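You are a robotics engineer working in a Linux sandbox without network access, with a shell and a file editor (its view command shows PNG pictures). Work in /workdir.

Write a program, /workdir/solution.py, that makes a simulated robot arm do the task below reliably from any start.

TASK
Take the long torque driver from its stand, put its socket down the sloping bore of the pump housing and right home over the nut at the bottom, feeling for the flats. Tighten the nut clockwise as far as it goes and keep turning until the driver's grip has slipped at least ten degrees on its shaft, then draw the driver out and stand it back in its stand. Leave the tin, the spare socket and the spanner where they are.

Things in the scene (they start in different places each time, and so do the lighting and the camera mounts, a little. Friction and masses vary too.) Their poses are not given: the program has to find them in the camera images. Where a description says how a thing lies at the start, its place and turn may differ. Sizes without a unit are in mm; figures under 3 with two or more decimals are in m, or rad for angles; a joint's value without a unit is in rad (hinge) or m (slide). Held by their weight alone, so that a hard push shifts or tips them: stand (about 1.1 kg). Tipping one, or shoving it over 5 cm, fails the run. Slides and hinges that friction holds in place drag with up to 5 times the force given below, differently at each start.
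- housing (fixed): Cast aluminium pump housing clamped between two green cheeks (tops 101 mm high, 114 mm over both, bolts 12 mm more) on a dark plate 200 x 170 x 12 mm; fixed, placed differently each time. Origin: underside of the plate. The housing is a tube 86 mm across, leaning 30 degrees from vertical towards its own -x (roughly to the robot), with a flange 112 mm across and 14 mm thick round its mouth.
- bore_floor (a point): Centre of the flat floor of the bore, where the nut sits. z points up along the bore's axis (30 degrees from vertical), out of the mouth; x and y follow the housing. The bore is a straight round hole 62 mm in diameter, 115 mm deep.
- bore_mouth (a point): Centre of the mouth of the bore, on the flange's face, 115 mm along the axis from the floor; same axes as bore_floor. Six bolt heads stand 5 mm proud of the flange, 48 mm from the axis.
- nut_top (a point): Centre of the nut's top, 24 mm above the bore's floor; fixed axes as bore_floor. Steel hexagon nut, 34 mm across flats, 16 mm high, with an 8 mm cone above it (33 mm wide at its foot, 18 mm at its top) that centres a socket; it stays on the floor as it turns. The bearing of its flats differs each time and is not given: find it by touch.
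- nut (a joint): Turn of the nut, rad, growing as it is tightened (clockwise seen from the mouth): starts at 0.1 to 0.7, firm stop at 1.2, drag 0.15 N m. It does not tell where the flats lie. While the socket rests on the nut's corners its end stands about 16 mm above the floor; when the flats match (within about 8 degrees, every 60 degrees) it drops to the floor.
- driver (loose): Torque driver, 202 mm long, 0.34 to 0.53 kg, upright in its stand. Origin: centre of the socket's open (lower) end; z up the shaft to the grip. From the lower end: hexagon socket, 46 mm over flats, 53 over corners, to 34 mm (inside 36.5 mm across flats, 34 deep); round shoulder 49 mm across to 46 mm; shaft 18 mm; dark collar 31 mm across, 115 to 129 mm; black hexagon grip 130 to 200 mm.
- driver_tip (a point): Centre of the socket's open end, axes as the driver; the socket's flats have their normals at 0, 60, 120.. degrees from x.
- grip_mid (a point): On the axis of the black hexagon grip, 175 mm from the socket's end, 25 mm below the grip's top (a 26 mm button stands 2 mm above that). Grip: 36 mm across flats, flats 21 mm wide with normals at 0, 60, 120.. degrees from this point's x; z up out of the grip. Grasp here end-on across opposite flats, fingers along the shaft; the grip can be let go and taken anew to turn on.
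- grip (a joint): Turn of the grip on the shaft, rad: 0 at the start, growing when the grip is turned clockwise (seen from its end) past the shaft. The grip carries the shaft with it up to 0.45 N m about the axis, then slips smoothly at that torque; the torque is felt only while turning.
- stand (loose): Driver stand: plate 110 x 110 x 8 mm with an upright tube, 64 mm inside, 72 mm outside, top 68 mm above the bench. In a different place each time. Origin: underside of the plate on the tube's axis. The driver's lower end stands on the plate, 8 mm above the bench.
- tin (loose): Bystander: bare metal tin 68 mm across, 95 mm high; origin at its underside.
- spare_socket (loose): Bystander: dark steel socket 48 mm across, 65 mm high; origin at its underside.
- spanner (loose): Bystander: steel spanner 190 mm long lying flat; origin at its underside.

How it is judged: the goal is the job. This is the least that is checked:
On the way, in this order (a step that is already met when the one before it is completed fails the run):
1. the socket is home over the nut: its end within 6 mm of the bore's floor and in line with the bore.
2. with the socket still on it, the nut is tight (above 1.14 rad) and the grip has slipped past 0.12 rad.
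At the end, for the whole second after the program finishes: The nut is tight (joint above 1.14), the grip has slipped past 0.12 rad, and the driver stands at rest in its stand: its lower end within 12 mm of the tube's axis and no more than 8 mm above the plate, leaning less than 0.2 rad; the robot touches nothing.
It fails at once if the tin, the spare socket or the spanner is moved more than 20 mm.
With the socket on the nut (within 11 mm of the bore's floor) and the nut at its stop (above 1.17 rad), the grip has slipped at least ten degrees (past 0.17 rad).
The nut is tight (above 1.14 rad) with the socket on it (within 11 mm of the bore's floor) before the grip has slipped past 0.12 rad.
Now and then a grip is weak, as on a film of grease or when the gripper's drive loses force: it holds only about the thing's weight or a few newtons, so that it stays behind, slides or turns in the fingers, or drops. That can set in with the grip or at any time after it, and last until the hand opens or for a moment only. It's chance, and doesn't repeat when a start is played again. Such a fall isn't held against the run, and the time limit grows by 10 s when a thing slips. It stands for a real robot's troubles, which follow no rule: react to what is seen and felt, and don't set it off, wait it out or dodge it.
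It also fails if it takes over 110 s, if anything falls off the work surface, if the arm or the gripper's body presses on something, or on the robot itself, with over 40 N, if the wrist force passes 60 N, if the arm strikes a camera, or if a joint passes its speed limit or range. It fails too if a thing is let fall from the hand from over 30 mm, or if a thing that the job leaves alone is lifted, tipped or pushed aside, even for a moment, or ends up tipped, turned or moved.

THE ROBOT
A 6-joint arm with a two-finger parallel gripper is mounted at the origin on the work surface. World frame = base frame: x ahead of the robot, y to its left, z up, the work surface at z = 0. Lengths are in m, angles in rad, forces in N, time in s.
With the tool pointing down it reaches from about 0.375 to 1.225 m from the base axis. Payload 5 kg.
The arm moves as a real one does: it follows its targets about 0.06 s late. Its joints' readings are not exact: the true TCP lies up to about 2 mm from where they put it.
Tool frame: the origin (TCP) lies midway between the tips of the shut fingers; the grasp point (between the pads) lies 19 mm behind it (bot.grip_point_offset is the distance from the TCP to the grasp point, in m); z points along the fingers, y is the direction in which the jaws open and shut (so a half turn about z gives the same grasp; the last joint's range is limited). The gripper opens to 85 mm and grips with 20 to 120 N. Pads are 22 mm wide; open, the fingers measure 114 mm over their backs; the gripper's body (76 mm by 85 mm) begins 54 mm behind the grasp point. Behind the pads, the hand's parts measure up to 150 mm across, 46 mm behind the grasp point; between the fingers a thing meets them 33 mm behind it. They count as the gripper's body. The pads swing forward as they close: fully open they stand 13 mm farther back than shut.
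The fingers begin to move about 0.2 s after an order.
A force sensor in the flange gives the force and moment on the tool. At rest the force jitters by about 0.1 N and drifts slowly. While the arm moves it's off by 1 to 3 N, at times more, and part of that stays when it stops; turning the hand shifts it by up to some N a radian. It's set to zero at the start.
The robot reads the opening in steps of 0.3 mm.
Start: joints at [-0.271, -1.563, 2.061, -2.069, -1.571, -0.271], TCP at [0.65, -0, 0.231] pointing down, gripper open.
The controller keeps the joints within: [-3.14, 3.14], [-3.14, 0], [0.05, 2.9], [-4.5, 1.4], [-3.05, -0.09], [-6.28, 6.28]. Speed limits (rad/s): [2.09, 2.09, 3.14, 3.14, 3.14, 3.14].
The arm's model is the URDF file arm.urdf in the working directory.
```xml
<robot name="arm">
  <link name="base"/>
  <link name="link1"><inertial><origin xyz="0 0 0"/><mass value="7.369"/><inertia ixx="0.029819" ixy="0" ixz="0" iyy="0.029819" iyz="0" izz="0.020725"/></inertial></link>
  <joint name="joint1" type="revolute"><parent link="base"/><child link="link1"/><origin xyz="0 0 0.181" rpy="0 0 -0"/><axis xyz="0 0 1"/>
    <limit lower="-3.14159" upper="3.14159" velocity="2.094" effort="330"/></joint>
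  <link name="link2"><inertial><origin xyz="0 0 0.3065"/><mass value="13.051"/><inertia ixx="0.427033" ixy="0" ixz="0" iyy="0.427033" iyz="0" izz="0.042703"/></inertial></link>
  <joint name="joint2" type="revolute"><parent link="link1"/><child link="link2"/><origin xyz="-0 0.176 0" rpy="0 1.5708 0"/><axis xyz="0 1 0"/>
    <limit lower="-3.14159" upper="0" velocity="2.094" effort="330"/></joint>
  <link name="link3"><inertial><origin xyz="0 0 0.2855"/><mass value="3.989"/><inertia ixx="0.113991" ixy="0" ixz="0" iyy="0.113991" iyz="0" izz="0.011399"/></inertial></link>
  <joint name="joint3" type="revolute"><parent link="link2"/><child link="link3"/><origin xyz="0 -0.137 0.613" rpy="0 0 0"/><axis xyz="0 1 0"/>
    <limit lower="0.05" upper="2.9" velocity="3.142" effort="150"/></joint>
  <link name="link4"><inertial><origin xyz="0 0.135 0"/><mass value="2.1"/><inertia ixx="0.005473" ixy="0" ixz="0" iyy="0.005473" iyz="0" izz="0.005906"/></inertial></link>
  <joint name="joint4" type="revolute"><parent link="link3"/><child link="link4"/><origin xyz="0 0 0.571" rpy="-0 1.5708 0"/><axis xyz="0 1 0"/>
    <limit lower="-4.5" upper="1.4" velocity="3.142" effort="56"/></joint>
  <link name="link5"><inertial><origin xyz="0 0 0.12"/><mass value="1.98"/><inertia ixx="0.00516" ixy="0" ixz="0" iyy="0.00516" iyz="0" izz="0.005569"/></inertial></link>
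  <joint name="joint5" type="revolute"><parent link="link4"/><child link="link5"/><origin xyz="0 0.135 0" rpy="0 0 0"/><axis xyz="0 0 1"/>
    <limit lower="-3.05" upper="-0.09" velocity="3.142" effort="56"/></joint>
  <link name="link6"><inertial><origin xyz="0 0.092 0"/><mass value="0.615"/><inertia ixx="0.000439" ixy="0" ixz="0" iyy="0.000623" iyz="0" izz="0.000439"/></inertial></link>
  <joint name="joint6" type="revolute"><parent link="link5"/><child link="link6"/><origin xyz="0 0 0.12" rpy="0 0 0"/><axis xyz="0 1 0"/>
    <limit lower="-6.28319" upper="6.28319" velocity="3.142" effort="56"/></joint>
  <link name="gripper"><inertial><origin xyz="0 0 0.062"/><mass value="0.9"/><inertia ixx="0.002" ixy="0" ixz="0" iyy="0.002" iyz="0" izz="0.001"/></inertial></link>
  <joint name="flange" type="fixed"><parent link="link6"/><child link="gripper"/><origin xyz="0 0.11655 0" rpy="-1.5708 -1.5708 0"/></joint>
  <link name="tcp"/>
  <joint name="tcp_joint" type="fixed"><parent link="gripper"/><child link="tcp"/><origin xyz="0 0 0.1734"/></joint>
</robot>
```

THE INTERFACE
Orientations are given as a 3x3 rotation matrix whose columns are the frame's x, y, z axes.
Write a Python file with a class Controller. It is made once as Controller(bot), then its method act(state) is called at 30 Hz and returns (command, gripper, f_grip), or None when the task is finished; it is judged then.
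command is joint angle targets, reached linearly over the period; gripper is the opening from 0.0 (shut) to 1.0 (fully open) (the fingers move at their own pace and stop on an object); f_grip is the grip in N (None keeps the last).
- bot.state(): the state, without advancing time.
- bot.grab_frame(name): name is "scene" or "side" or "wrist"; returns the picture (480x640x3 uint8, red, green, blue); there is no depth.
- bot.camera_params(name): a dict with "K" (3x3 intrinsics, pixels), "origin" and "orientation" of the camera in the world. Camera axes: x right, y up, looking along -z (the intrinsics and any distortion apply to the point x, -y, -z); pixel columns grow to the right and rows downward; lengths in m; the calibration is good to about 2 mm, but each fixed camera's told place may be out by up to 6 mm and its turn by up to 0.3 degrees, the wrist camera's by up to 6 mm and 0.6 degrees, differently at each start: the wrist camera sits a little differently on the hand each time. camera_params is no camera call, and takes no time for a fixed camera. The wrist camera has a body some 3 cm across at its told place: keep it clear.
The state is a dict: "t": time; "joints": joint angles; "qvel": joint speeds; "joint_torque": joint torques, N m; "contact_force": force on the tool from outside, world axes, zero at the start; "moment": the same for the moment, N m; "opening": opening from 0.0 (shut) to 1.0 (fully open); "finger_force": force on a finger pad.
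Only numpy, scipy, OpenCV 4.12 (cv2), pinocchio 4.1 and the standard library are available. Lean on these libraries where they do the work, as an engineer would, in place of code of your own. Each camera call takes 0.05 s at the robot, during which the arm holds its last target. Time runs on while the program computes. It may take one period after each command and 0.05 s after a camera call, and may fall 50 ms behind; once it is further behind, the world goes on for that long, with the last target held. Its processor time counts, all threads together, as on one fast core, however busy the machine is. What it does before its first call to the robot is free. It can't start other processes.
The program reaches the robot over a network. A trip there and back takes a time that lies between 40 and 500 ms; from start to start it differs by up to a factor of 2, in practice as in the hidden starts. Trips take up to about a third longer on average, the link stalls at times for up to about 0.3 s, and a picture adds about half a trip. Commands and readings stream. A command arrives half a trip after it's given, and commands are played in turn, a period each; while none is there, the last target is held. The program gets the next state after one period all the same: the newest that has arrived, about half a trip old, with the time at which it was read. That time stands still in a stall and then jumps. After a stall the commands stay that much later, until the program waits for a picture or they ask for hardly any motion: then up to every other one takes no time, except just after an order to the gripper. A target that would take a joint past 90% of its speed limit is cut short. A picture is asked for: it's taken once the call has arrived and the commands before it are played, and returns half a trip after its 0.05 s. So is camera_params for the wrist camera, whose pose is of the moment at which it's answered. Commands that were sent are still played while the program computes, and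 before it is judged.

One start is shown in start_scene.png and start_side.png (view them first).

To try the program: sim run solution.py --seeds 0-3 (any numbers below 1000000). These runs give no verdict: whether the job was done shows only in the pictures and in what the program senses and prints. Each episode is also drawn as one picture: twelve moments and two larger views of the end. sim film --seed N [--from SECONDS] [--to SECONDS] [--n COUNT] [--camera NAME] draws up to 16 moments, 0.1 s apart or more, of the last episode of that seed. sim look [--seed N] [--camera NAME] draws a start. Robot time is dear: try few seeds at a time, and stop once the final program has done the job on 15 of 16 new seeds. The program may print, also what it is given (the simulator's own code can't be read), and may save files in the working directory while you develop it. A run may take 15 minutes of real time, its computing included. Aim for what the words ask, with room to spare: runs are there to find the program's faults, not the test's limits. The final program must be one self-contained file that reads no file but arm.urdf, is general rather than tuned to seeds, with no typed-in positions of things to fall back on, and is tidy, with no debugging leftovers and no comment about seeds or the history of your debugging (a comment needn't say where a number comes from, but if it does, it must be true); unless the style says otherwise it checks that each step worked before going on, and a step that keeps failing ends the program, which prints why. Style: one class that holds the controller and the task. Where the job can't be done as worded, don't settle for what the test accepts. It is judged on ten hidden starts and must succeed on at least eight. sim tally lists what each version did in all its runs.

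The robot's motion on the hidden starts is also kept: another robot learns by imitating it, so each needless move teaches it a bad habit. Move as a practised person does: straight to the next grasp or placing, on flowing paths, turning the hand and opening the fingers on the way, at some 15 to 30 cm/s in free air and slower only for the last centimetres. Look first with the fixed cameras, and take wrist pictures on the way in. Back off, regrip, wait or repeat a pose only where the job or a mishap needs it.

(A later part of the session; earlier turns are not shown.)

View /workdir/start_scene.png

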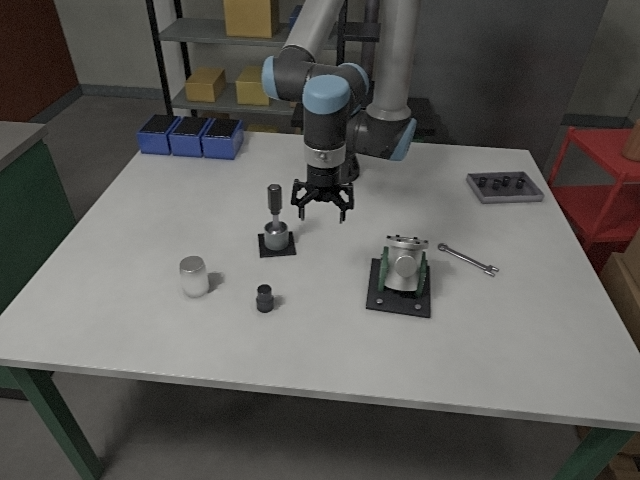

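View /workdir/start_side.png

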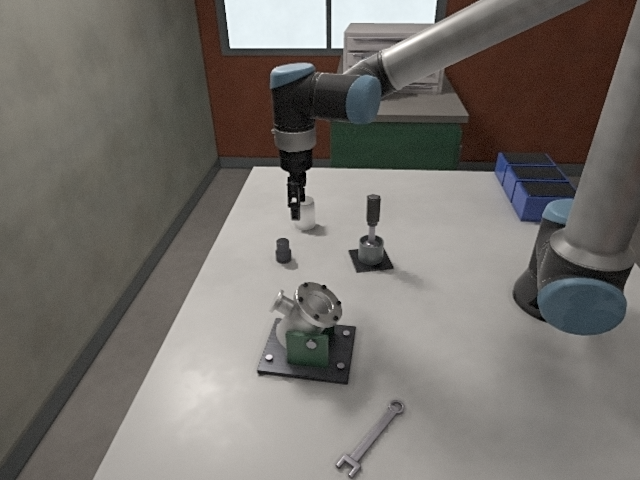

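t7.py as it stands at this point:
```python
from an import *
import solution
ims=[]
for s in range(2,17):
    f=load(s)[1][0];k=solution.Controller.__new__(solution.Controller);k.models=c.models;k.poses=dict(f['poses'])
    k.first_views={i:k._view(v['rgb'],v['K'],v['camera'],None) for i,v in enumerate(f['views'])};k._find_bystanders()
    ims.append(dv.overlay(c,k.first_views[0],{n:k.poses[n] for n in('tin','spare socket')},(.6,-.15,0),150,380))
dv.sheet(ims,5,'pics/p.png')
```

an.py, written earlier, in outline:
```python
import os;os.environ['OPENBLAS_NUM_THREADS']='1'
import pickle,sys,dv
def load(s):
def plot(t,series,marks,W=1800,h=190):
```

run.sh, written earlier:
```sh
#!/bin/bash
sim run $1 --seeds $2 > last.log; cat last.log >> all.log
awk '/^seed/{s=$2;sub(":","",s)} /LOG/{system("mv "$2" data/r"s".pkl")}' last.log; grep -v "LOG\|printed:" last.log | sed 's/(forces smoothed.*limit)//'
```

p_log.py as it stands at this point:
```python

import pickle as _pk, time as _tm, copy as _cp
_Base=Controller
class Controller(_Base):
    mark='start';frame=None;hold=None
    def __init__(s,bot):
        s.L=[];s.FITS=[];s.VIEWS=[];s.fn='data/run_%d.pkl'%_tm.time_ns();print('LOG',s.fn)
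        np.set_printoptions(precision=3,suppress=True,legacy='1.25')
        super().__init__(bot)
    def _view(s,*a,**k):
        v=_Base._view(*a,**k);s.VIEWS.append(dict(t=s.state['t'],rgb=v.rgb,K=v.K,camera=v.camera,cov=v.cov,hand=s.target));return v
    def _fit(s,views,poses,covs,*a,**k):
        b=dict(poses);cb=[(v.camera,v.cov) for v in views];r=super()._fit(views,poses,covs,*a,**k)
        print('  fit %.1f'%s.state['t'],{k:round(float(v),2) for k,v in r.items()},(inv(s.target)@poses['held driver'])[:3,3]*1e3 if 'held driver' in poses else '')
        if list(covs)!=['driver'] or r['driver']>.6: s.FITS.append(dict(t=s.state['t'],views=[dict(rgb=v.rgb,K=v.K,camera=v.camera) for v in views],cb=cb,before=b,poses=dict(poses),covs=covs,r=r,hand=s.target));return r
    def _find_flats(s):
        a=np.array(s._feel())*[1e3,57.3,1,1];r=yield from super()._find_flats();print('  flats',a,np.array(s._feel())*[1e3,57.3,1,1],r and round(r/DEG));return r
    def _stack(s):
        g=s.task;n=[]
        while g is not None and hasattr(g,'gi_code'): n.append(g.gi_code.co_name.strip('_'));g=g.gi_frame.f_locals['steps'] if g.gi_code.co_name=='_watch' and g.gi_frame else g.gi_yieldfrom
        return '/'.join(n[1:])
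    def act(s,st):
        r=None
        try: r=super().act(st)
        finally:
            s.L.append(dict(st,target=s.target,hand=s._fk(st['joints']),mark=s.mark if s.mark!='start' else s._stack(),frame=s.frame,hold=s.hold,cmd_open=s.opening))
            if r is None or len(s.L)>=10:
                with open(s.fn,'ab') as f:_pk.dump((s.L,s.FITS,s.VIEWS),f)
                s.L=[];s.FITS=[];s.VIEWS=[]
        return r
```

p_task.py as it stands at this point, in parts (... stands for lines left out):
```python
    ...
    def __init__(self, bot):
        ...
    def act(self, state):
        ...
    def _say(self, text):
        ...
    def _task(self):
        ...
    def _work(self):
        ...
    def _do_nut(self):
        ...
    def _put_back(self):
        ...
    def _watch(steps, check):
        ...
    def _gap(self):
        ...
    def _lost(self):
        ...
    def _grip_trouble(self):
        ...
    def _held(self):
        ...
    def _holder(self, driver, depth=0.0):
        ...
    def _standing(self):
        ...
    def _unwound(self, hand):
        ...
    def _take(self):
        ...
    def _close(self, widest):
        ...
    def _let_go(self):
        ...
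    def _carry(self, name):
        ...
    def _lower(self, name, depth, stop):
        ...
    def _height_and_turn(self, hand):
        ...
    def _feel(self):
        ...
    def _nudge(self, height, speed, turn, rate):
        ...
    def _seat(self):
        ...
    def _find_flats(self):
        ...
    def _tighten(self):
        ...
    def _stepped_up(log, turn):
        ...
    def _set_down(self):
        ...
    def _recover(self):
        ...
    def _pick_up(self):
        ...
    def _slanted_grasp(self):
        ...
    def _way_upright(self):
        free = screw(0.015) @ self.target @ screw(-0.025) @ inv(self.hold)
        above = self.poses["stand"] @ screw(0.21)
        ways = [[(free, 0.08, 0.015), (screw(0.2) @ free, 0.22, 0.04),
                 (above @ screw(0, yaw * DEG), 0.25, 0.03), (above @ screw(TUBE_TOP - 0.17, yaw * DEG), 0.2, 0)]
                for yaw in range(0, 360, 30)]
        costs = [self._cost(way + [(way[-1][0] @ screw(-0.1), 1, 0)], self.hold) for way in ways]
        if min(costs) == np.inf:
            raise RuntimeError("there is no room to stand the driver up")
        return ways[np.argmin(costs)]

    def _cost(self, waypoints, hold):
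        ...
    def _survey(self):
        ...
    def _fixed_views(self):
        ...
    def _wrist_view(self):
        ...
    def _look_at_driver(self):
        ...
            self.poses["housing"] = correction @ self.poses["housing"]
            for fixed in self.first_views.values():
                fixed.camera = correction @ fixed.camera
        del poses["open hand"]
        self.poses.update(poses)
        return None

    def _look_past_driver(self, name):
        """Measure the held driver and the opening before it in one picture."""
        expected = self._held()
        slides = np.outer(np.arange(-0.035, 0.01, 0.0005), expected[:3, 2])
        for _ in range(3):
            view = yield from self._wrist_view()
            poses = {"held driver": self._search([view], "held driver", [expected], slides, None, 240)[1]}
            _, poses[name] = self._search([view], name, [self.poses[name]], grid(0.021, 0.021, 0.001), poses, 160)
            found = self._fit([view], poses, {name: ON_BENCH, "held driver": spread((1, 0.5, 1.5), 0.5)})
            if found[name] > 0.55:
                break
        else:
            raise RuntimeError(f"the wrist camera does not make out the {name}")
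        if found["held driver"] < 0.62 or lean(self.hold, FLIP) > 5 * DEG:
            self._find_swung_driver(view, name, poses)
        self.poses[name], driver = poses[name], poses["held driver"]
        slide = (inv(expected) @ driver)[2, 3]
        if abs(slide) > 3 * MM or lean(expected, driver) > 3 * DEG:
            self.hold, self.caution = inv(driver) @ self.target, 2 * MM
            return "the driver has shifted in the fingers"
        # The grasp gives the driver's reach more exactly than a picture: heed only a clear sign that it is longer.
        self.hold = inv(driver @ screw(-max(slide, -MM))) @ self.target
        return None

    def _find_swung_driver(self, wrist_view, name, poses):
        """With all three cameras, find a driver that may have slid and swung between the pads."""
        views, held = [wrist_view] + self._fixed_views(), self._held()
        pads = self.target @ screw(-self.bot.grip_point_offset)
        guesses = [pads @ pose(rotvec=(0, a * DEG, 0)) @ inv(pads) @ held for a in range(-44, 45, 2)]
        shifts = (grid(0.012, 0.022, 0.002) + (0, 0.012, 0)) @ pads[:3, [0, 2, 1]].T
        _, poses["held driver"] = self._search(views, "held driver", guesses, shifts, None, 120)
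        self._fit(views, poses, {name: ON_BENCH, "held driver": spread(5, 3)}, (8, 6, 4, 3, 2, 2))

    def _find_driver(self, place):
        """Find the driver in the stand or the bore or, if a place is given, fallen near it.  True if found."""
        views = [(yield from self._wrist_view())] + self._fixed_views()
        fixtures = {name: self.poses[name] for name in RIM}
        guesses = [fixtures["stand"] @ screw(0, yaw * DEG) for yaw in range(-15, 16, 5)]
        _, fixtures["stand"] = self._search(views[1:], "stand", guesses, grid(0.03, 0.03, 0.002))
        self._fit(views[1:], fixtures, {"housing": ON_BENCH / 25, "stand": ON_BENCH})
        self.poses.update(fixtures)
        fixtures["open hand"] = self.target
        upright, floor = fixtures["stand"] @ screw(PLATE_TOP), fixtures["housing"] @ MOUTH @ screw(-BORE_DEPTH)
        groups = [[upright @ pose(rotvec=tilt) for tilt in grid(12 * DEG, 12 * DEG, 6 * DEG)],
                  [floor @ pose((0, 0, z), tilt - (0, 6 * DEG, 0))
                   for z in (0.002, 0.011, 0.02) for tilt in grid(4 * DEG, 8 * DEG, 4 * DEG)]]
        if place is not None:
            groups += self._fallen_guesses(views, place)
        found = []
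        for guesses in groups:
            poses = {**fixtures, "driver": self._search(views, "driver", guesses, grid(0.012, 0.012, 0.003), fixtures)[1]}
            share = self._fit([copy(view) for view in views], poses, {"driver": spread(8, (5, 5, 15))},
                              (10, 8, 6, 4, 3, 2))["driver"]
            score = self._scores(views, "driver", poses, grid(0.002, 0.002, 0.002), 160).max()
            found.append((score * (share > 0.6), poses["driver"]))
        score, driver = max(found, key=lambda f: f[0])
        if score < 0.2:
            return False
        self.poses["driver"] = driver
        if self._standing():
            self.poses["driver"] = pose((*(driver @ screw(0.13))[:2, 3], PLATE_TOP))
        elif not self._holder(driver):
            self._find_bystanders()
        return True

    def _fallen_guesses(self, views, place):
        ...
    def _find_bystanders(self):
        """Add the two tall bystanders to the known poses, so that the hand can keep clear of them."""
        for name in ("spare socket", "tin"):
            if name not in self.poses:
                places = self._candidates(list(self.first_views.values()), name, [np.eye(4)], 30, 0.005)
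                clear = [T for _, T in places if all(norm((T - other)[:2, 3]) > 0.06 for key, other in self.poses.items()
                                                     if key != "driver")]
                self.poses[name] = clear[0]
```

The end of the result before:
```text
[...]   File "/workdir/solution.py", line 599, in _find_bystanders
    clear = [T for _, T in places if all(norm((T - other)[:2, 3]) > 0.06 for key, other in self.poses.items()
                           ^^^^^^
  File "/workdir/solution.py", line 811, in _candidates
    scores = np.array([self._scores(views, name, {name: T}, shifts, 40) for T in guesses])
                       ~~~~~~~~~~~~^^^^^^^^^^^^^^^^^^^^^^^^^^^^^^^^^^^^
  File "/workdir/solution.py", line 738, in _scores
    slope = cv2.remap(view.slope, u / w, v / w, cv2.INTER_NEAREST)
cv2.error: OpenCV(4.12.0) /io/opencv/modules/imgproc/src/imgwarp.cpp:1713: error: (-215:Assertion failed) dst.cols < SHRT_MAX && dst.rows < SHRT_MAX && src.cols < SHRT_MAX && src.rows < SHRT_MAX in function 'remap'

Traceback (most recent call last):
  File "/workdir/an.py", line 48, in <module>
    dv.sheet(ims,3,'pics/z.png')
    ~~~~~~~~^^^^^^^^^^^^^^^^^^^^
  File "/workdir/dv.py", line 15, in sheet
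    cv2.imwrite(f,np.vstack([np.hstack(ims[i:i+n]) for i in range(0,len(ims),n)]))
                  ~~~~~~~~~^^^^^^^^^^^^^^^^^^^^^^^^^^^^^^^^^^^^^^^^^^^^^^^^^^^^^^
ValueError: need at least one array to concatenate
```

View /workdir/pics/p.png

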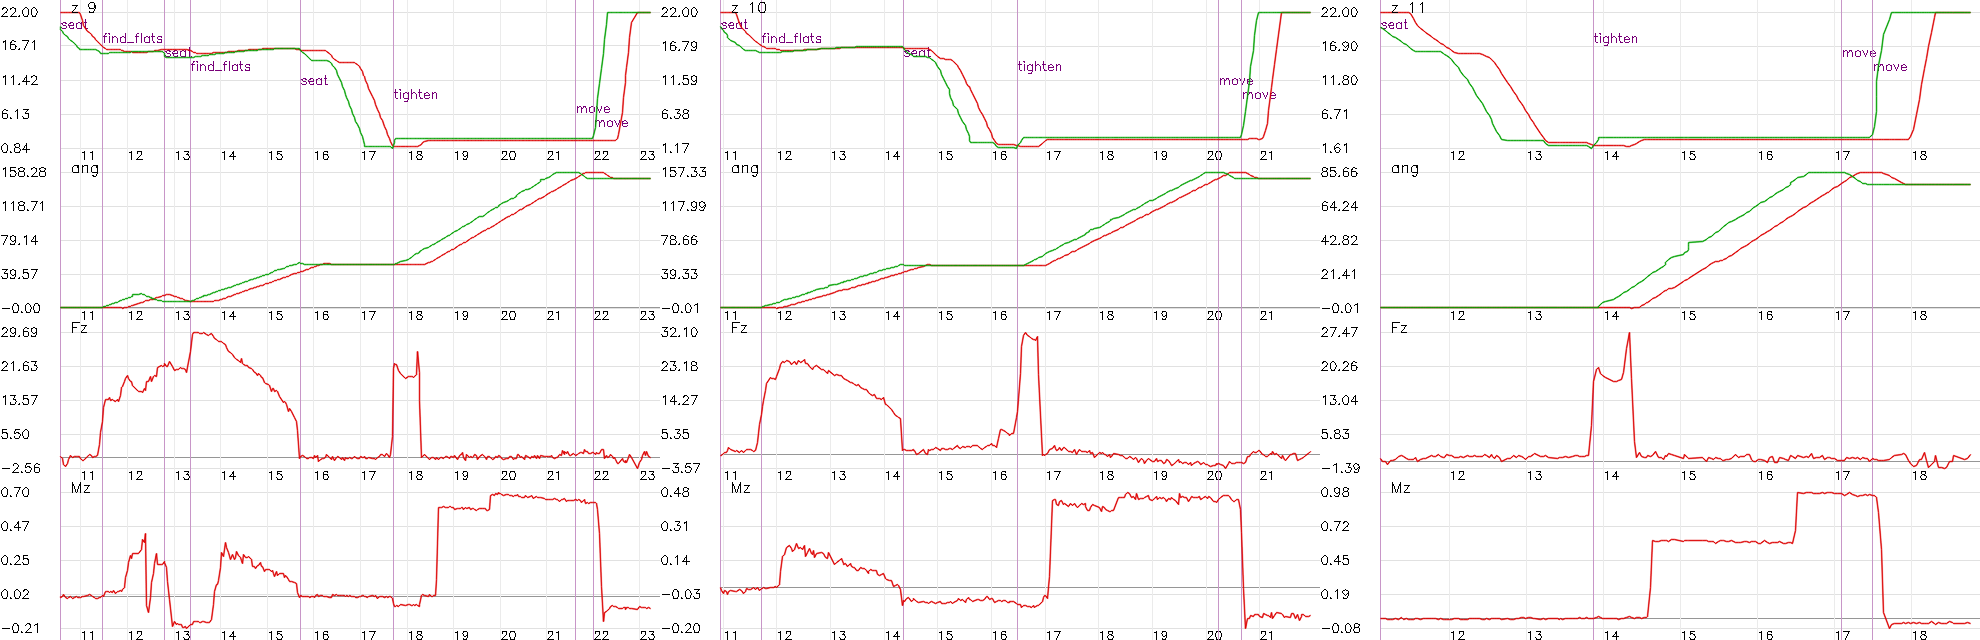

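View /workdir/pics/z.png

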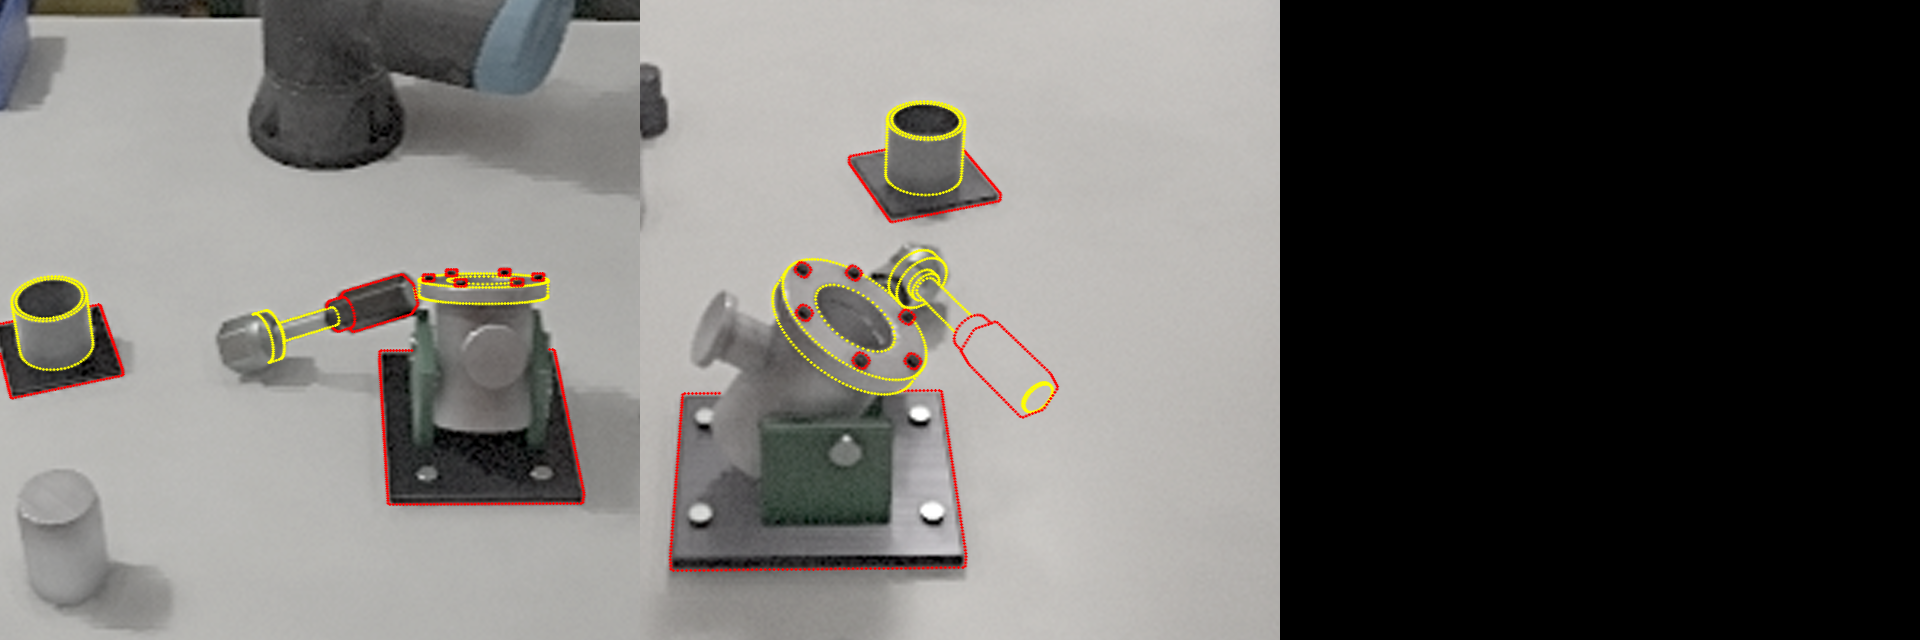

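```bash
cd /workdir; sed -i 's/hand=s.target));return r/hand=s.target))\n        return r/' p_log.py; sed -i 's/\[np.eye(4)\], 30, 0.005)/[np.eye(4)], 30, 0.006)/' p_task.py; . ./inj.sh; python3 t7.py; ./run.sh inj_b.py 16;  T0=7 python3 an.py fits 16 >/dev/null
```

View /workdir/pics/p.png

View /workdir/pics/z.png

```text
seed 16: ran (29.5 s, 4.38 s of it while the program computed)
  peaks : {'wrist_N': 50.39, 'joint_speed': 0.56}
      fit 0.0 {'housing': 0.98, 'stand': 0.99, 'driver': 0.96} 
      fit 3.2 {'open hand': 0.96, 'driver': 0.79, 'stand': 0.93} 
    INJECT 6.3667
      7.5 s  the driver slid out of the fingers
      fit 9.3 {'housing': 0.99, 'stand': 0.98} 
      fit 9.3 {'driver': 0.07} 
      fit 9.3 {'driver': 0.36} 
      fit 12.6 {'housing': 0.99, 'stand': 0.98} 
      fit 12.6 {'driver': 0.06} 
      fit 12.6 {'driver': 0.3} 
      fit 12.6 {'driver': 0.81} 
      fit 12.6 {'driver': 0.34} 
      fit 12.6 {'driver': 0.4} 
      fit 12.6 {'driver': 0.49} 
      fit 12.6 {'driver': 0.32} 
      fit 12.6 {'driver': 0.49} 
      fit 19.8 {'open hand': 0.97, 'driver': 0.76} 
      fit 26.1 {'stand': 0.39, 'held driver': 0.54} [-136.676   -0.211  102.516]
      fit 26.8 {'stand': 0.38, 'held driver': 0.53} [-136.744   -0.183  102.393]
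      fit 27.5 {'stand': 0.3, 'held driver': 0.55} [-136.695   -0.201  102.533]
     27.5 s  giving up: the wrist camera does not make out the stand
seed 16 drawn, picture: /workdir/pics/film_30_16.png
1 run
```

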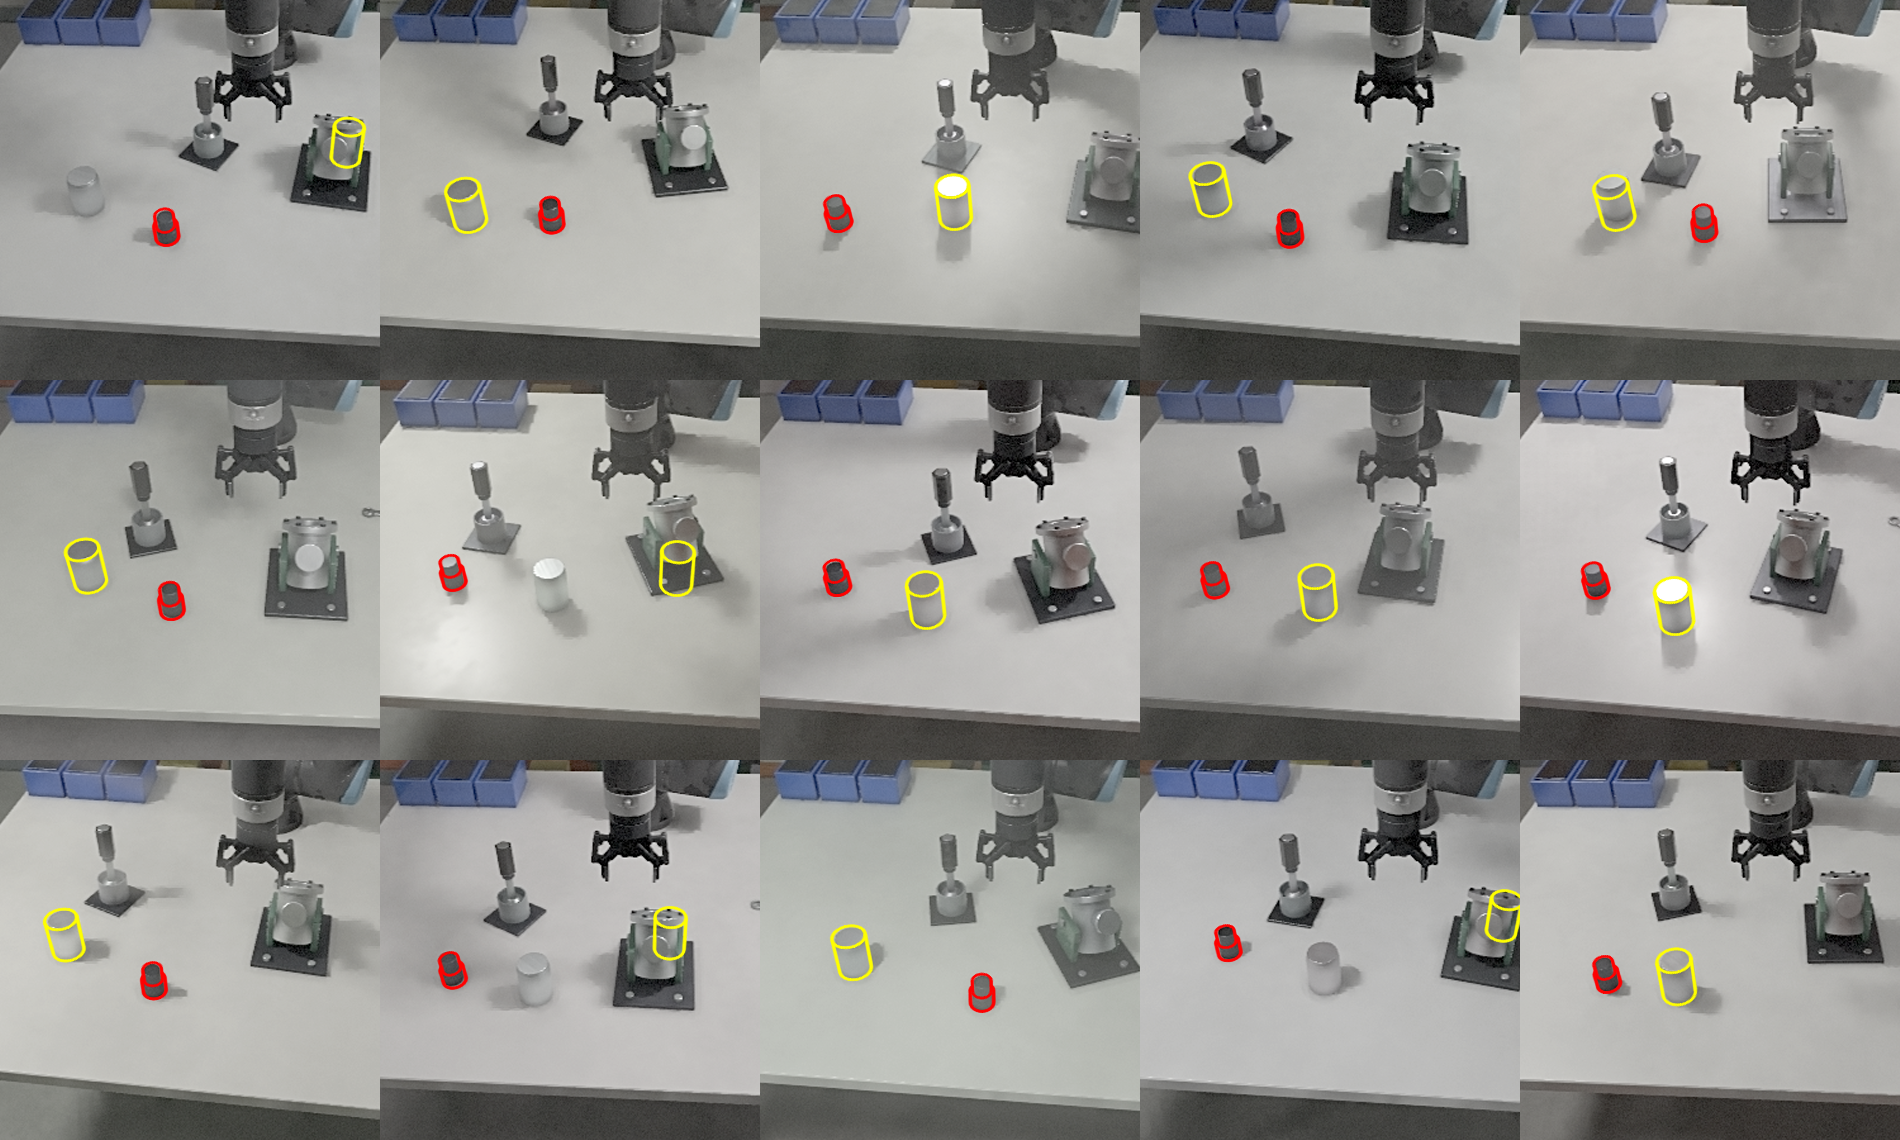

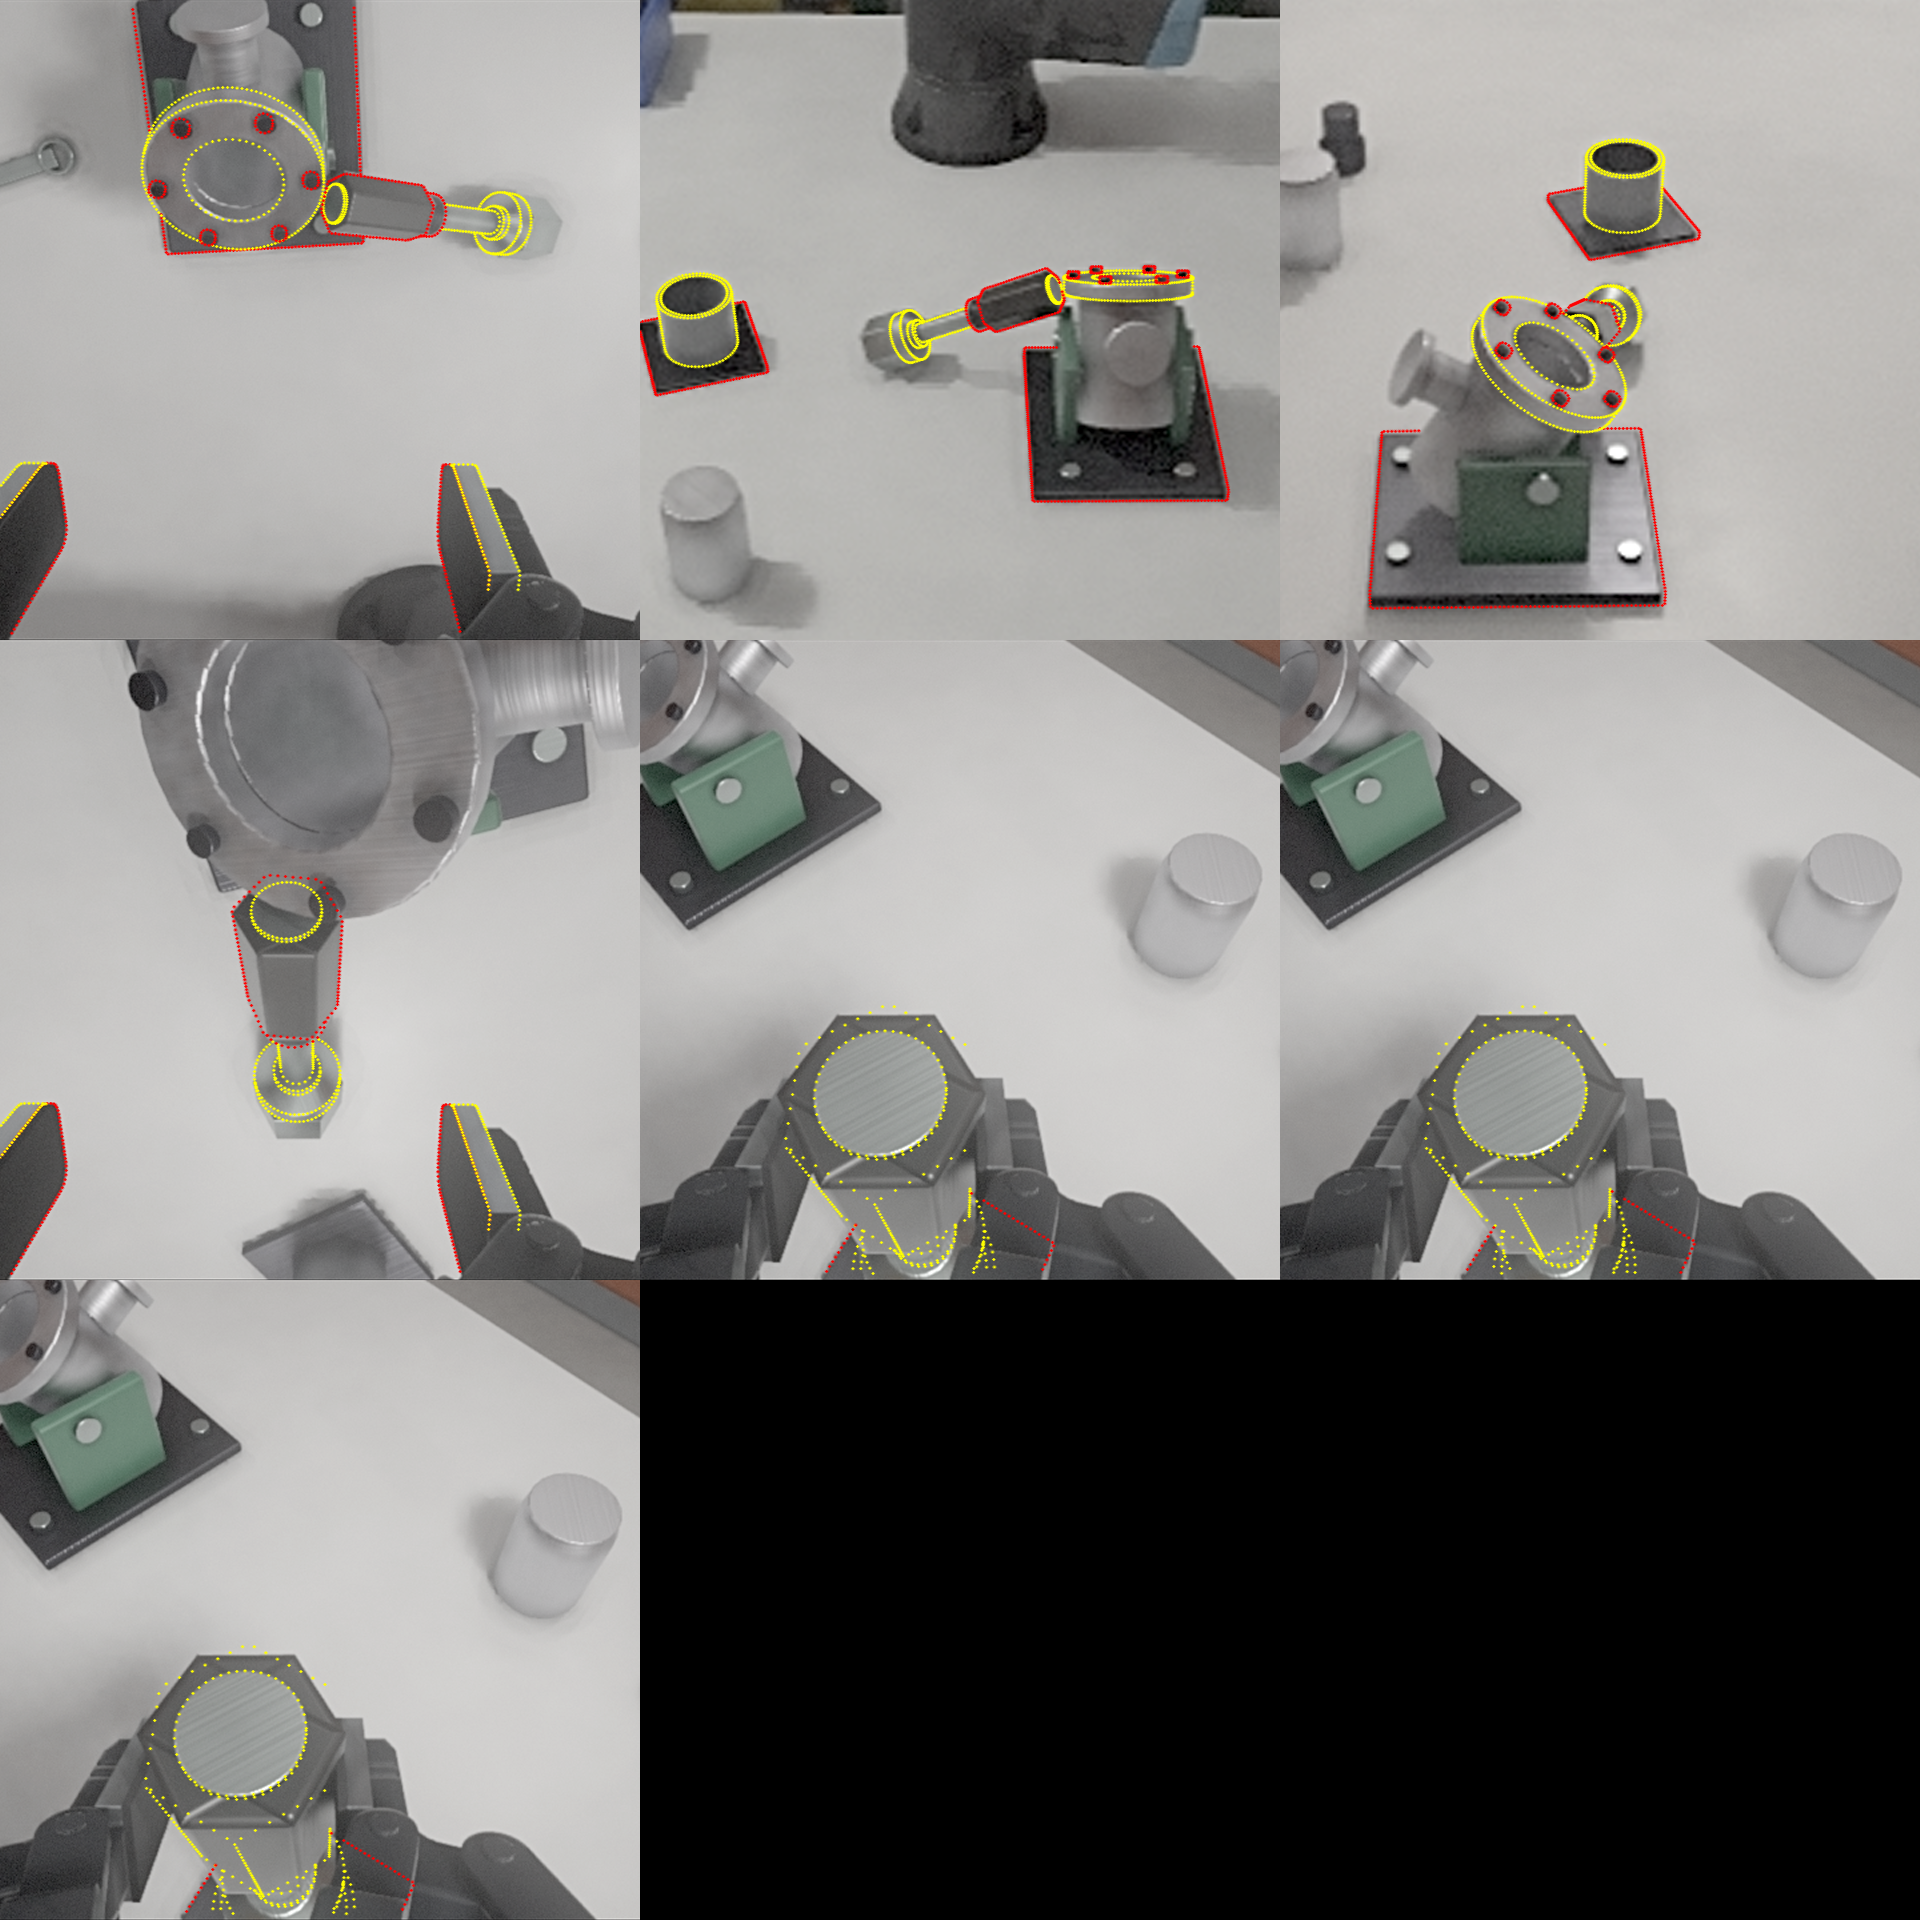

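```bash
cd /workdir; cat > pk.py <<'E'
from an import *
L=load(sys.argv[1])[0];f=np.array([norm(l['contact_force']) for l in L]);i=f.argmax()
for l in L[i-8:i+24:2]:print(l['t'],l['mark'],l['contact_force']@l['hand'][:3,:3],round(l['opening']*85,1),round(l['finger_force']),l['hand'][:3,3]*1e3)
E
python3 pk.py 16
```

```text
23.2 pick_up/watch/move [3.71 2.57 3.05] 38.4 81 [483.18  71.56 115.08]
23.2583 pick_up/watch/move [3.35 3.41 3.51] 38.4 81 [483.33  72.06 119.74]
23.325 pick_up/watch/move [-9.54  2.98 22.24] 38.1 83 [482.8   72.29 124.52]
23.4 pick_up/watch/move [-19.33   2.12  33.58] 38.1 85 [481.72  72.28 129.49]
23.4667 pick_up/watch/move [-26.45   2.13  44.13] 38.1 86 [480.82  72.31 134.25]
23.5333 pick_up/watch/move [1.72 1.32 4.36] 38.1 90 [480.95  73.04 141.93]
23.5917 pick_up/watch/move [3.27 2.87 4.29] 38.1 91 [482.9   73.75 153.  ]
23.6583 pick_up/watch/move [2.94 4.04 3.4 ] 38.1 91 [483.52  73.73 167.26]
23.7417 pick_up/watch/move [3.6  1.93 3.64] 38.1 91 [483.75  73.77 185.71]
23.8083 pick_up/watch/move [3.88 2.02 4.  ] 38.1 91 [483.81  73.78 200.39]
23.8667 pick_up/watch/move [4.3  3.8  3.65] 38.1 91 [483.82  73.78 213.17]
23.9333 pick_up/watch/move [4.15 2.43 3.74] 38.1 91 [483.82  73.78 227.74]
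24.0 pick_up/watch/move [3.09 2.72 2.2 ] 38.1 91 [483.82  73.78 242.32]
24.0667 pick_up/watch/move [4.36 2.97 3.45] 38.1 91 [483.83  73.78 256.88]
24.125 pick_up/watch/move [4.03 1.74 3.8 ] 38.1 91 [483.83  73.78 269.63]
24.1833 pick_up/watch/move [3.49 2.59 3.67] 38.1 91 [483.84  73.78 282.38]
```

```bash
cd /workdir; python3 - <<'E'
s=open('p_task.py').read()
s=s.replace('''        free = screw(0.015) @ self.target @ screw(-0.025) @ inv(self.hold)
''','''        away = min(((self.target - self.poses[name] @ rim)[:2, 3] for name, rim in RIM.items()), key=norm)
        free = pose((*(0.03 * away / norm(away)), 0.025)) @ self._held()
''')
s=s.replace('''            if name not in self.poses:
                places = self._candidates(list(self.first_views.values()), name, [np.eye(4)], 30, 0.006)
                clear = [T for _, T in places if all(norm((T - other)[:2, 3]) > 0.06 for key, other in self.poses.items()
                                                     if key != "driver")]
                self.poses[name] = clear[0]
''','''            for _, T in self._candidates(list(self.first_views.values()), name, [np.eye(4)], 60, 0.006):
                if all(norm((T - self.poses[other])[:2, 3]) > taken[other] for other in taken.keys() & self.poses):
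                    self.poses.setdefault(name, T)
                    break
''').replace('''        for name in ("spare socket", "tin"):''','''        taken = {"housing": 0.125, "stand": 0.08, "spare socket": 0.05}
        for name in ("spare socket", "tin"):''')
a=s.index('    def _look_past_driver');b=s.index('    def _find_driver')
s=s[:a]+'''    def _look_past_driver(self, name):
        """Measure the held driver and the opening before it together."""
        expected = self._held()
        for _ in range(3):
            view = yield from self._wrist_view()
            poses = self._fit_straight_driver(copy(view), name) or self._fit_swung_driver(view, name)
            if poses:
                break
        else:
            raise RuntimeError(f"the cameras do not make out the held driver before the {name}")
        self.poses[name], driver = poses[name], poses["held driver"]
        shift = (inv(expected) @ driver)[:3, 3]
        if abs(shift[2]) > 3 * MM or norm(shift) > 8 * MM:
            self.hold, self.caution = inv(driver) @ self.target, 2 * MM
            return "the driver has shifted in the fingers"
        # The grasp gives the driver's reach more exactly than a picture: heed only a clear sign that it is longer.
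        self.hold = inv(driver @ screw(-max(shift[2], -MM))) @ self.target
        return None

    def _fit_straight_driver(self, view, name):
        """Poses of a driver held end-on and of the thing beyond it, from the wrist picture alone, or None."""
        if lean(self.hold, FLIP) > 5 * DEG:
            return None
        slides = np.outer(np.arange(-0.035, 0.01, 0.0005), self._held()[:3, 2])
        poses = {"held driver": self._search([view], "held driver", [self._held()], slides, None, 240)[1]}
        _, poses[name] = self._search([view], name, [self.poses[name]], grid(0.021, 0.021, 0.001), poses, 160)
        found = self._fit([view], poses, {name: ON_BENCH, "held driver": spread((1, 0.5, 1.5), 0.5)})
        return poses if min(found.values()) > 0.6 else None

    def _fit_swung_driver(self, wrist_view, name):
        """The same from all three cameras, for a driver that may have slid and swung between the pads."""
        views = [wrist_view] + self._fixed_views()
        pads = self.target @ screw(-self.bot.grip_point_offset)
        guesses = [pads @ pose(rotvec=(0, a * DEG, 0)) @ inv(pads) @ self._held() for a in range(-44, 45, 2)]
        shifts = (grid(0.012, 0.022, 0.002) + (0, 0.012, 0)) @ pads[:3, [0, 2, 1]].T
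        _, driver = self._search(views, "held driver", guesses, shifts, None, 120)
        guesses = [driver @ screw(0, a * DEG) for a in range(-30, 30, 4)]
        _, driver = self._search(views, "held driver", guesses, grid(0.003, 0.003, 0.0005), None, 240)
        poses = {name: self.poses[name], "held driver": driver}
        covs = {name: ON_BENCH / 10, "held driver": spread(5, 3)}
        self._fit(views, poses, covs, (8, 6, 4, 3, 2, 2))
        found = self._fit(views[1:], dict(poses), covs, (3,))
        return poses if min(found.values()) > 0.55 else None

'''+s[b:]
open('p_task.py','w').write(s)
E
. ./inj.sh; for x in "b 16" "d 17" "a 18" "e 19"; do set -- $x; ./run.sh inj_$1.py $2 | grep -v "{'driver': 0.[0-5]"; done
```

```text
seed 16: ran (61.11 s, 4.28 s of it while the program computed)
  peaks : {'wrist_N': 22.9, 'joint_speed': 0.56}
      fit 0.0 {'housing': 0.98, 'stand': 0.99, 'driver': 0.96} 
      fit 3.2 {'open hand': 0.96, 'driver': 0.79, 'stand': 0.93} 
    INJECT 6.3667
      7.5 s  the driver slid out of the fingers
      fit 9.3 {'housing': 0.99, 'stand': 0.98} 
      fit 12.6 {'housing': 0.98, 'stand': 0.99} 
      fit 12.6 {'driver': 0.8} 
      fit 19.5 {'open hand': 0.97, 'driver': 0.74} 
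      fit 25.8 {'stand': 0.98, 'held driver': 0.88} [-135.36     0.061  100.652]
      fit 25.8 {'stand': 0.98, 'held driver': 0.85} [-135.01     0.047  100.292]
      fit 33.0 {'open hand': 0.95, 'driver': 0.81, 'stand': 0.86} 
      fit 33.8 {'open hand': 0.96, 'driver': 0.79, 'stand': 0.86} 
      fit 39.1 {'housing': 0.93, 'held driver': 0.81} [ -0.304  -0.174 158.992]
      flats [16.541  0.001  6.757  0.015] [15.971 32.281  2.285 -0.058] 40
     48.2 s  the socket is home
     51.1 s  the nut is tight and the grip has slipped at 1.01 N m
      fit 54.5 {'stand': 0.96, 'held driver': 0.78} [ -0.461  -0.123 159.619]
      fit 59.2 {'open hand': 0.97, 'driver': 0.89, 'stand': 0.97} 
     59.2 s  done: the nut is tight and the driver is back in its stand
seed 16 drawn, picture: /workdir/pics/film_31_16.png
1 run
seed 17: ran (48.93 s, 10.08 s of it while the program computed)
  peaks : {'wrist_N': 22.98, 'joint_speed': 0.33}
      fit 0.0 {'housing': 0.97, 'stand': 0.99, 'driver': 0.96} 
      fit 3.7 {'open hand': 0.96, 'driver': 0.76, 'stand': 0.97} 
      fit 9.4 {'housing': 0.91, 'held driver': 0.7} [ -0.525   0.153 160.686]
      flats [17.518 -0.     8.733  0.005] [17.062 10.883 -1.476 -0.008] 19
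     16.6 s  the socket is home
     19.3 s  the nut is tight and the grip has slipped at 0.95 N m
    INJECT 21.1
     22.4 s  the driver slid out of the fingers
      fit 24.4 {'housing': 0.97, 'stand': 0.91} 
      fit 27.9 {'housing': 0.97, 'stand': 0.92} 
      fit 34.9 {'housing': 0.98, 'stand': 0.92} 
      fit 41.9 {'housing': 0.97, 'stand': 0.92} 
     41.9 s  giving up: the driver cannot be found
seed 17 drawn, picture: /workdir/pics/film_32_17.png
1 run
seed 18: ran (42.17 s, 0.71 s of it while the program computed)
  peaks : {'wrist_N': 20.83, 'joint_speed': 0.4}
      fit 0.0 {'housing': 0.97, 'stand': 0.96, 'driver': 0.98} 
      fit 3.1 {'open hand': 0.98, 'driver': 0.72, 'stand': 0.9} 
    INJECT 4.9167
      7.4 s  the grip is weak: standing it in its stand to take it anew
      7.5 s  the driver slid out of the fingers
      fit 9.4 {'housing': 0.97, 'stand': 0.94} 
      fit 9.4 {'driver': 0.97} 
      fit 14.1 {'open hand': 0.98, 'driver': 0.85, 'stand': 0.93} 
      fit 19.4 {'housing': 0.87, 'held driver': 0.74} [ -0.345  -0.113 159.875]
      flats [17.465 -0.008  8.121  0.025] [17.103 34.664 -0.635 -0.05 ] 43
     29.0 s  the socket is home
     31.8 s  the nut is tight and the grip has slipped at 1.04 N m
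      fit 35.1 {'stand': 0.94, 'held driver': 0.74} [ -0.445  -0.139 159.838]
      fit 40.1 {'open hand': 0.95, 'driver': 0.79, 'stand': 0.94} 
     40.1 s  done: the nut is tight and the driver is back in its stand
seed 18 drawn, picture: /workdir/pics/film_33_18.png
1 run
seed 19: ran (70.02 s, 1.25 s of it while the program computed)
  peaks : {'wrist_N': 16.93, 'joint_speed': 0.49}
      fit 0.0 {'housing': 0.97, 'stand': 0.96, 'driver': 0.93} 
      fit 3.6 {'open hand': 0.98, 'driver': 0.82, 'stand': 0.97} 
      fit 9.2 {'housing': 0.93, 'held driver': 0.79} [ -0.674  -0.055 161.052]
    INJECT 10.45
     11.6 s  the grip is weak
      fit 13.4 {'housing': 0.97, 'stand': 0.91} 
      fit 13.4 {'driver': 0.9} 
      fit 16.9 {'open hand': 0.96, 'driver': 0.74, 'housing': 0.9} 
      fit 21.1 {'housing': 0.94, 'held driver': 0.77} [  0.311  -0.824 159.869]
      flats [17.499 -0.002  6.404  0.013] [ 17.382 140.083  11.911   0.083] None
     32.6 s  the socket did not go home
      fit 34.2 {'housing': 0.97, 'stand': 0.88} 
      fit 34.2 {'driver': 0.93} 
      fit 38.0 {'open hand': 0.96, 'driver': 0.83, 'housing': 0.78} 
      fit 42.1 {'housing': 0.93, 'held driver': 0.8} [ -0.015   0.561 158.972]
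      flats [15.861 -0.003  7.175  0.01 ] [15.541 76.111  2.4    0.028] 84
     55.7 s  the socket is home
     58.7 s  the nut is tight and the grip has slipped at 0.79 N m
      fit 62.1 {'stand': 0.85, 'held driver': 0.77} [  0.85   0.62 159.96]
      fit 67.9 {'open hand': 0.96, 'driver': 0.8, 'stand': 0.77} 
     67.9 s  done: the nut is tight and the driver is back in its stand
seed 19 drawn, picture: /workdir/pics/film_34_19.png
1 run
```

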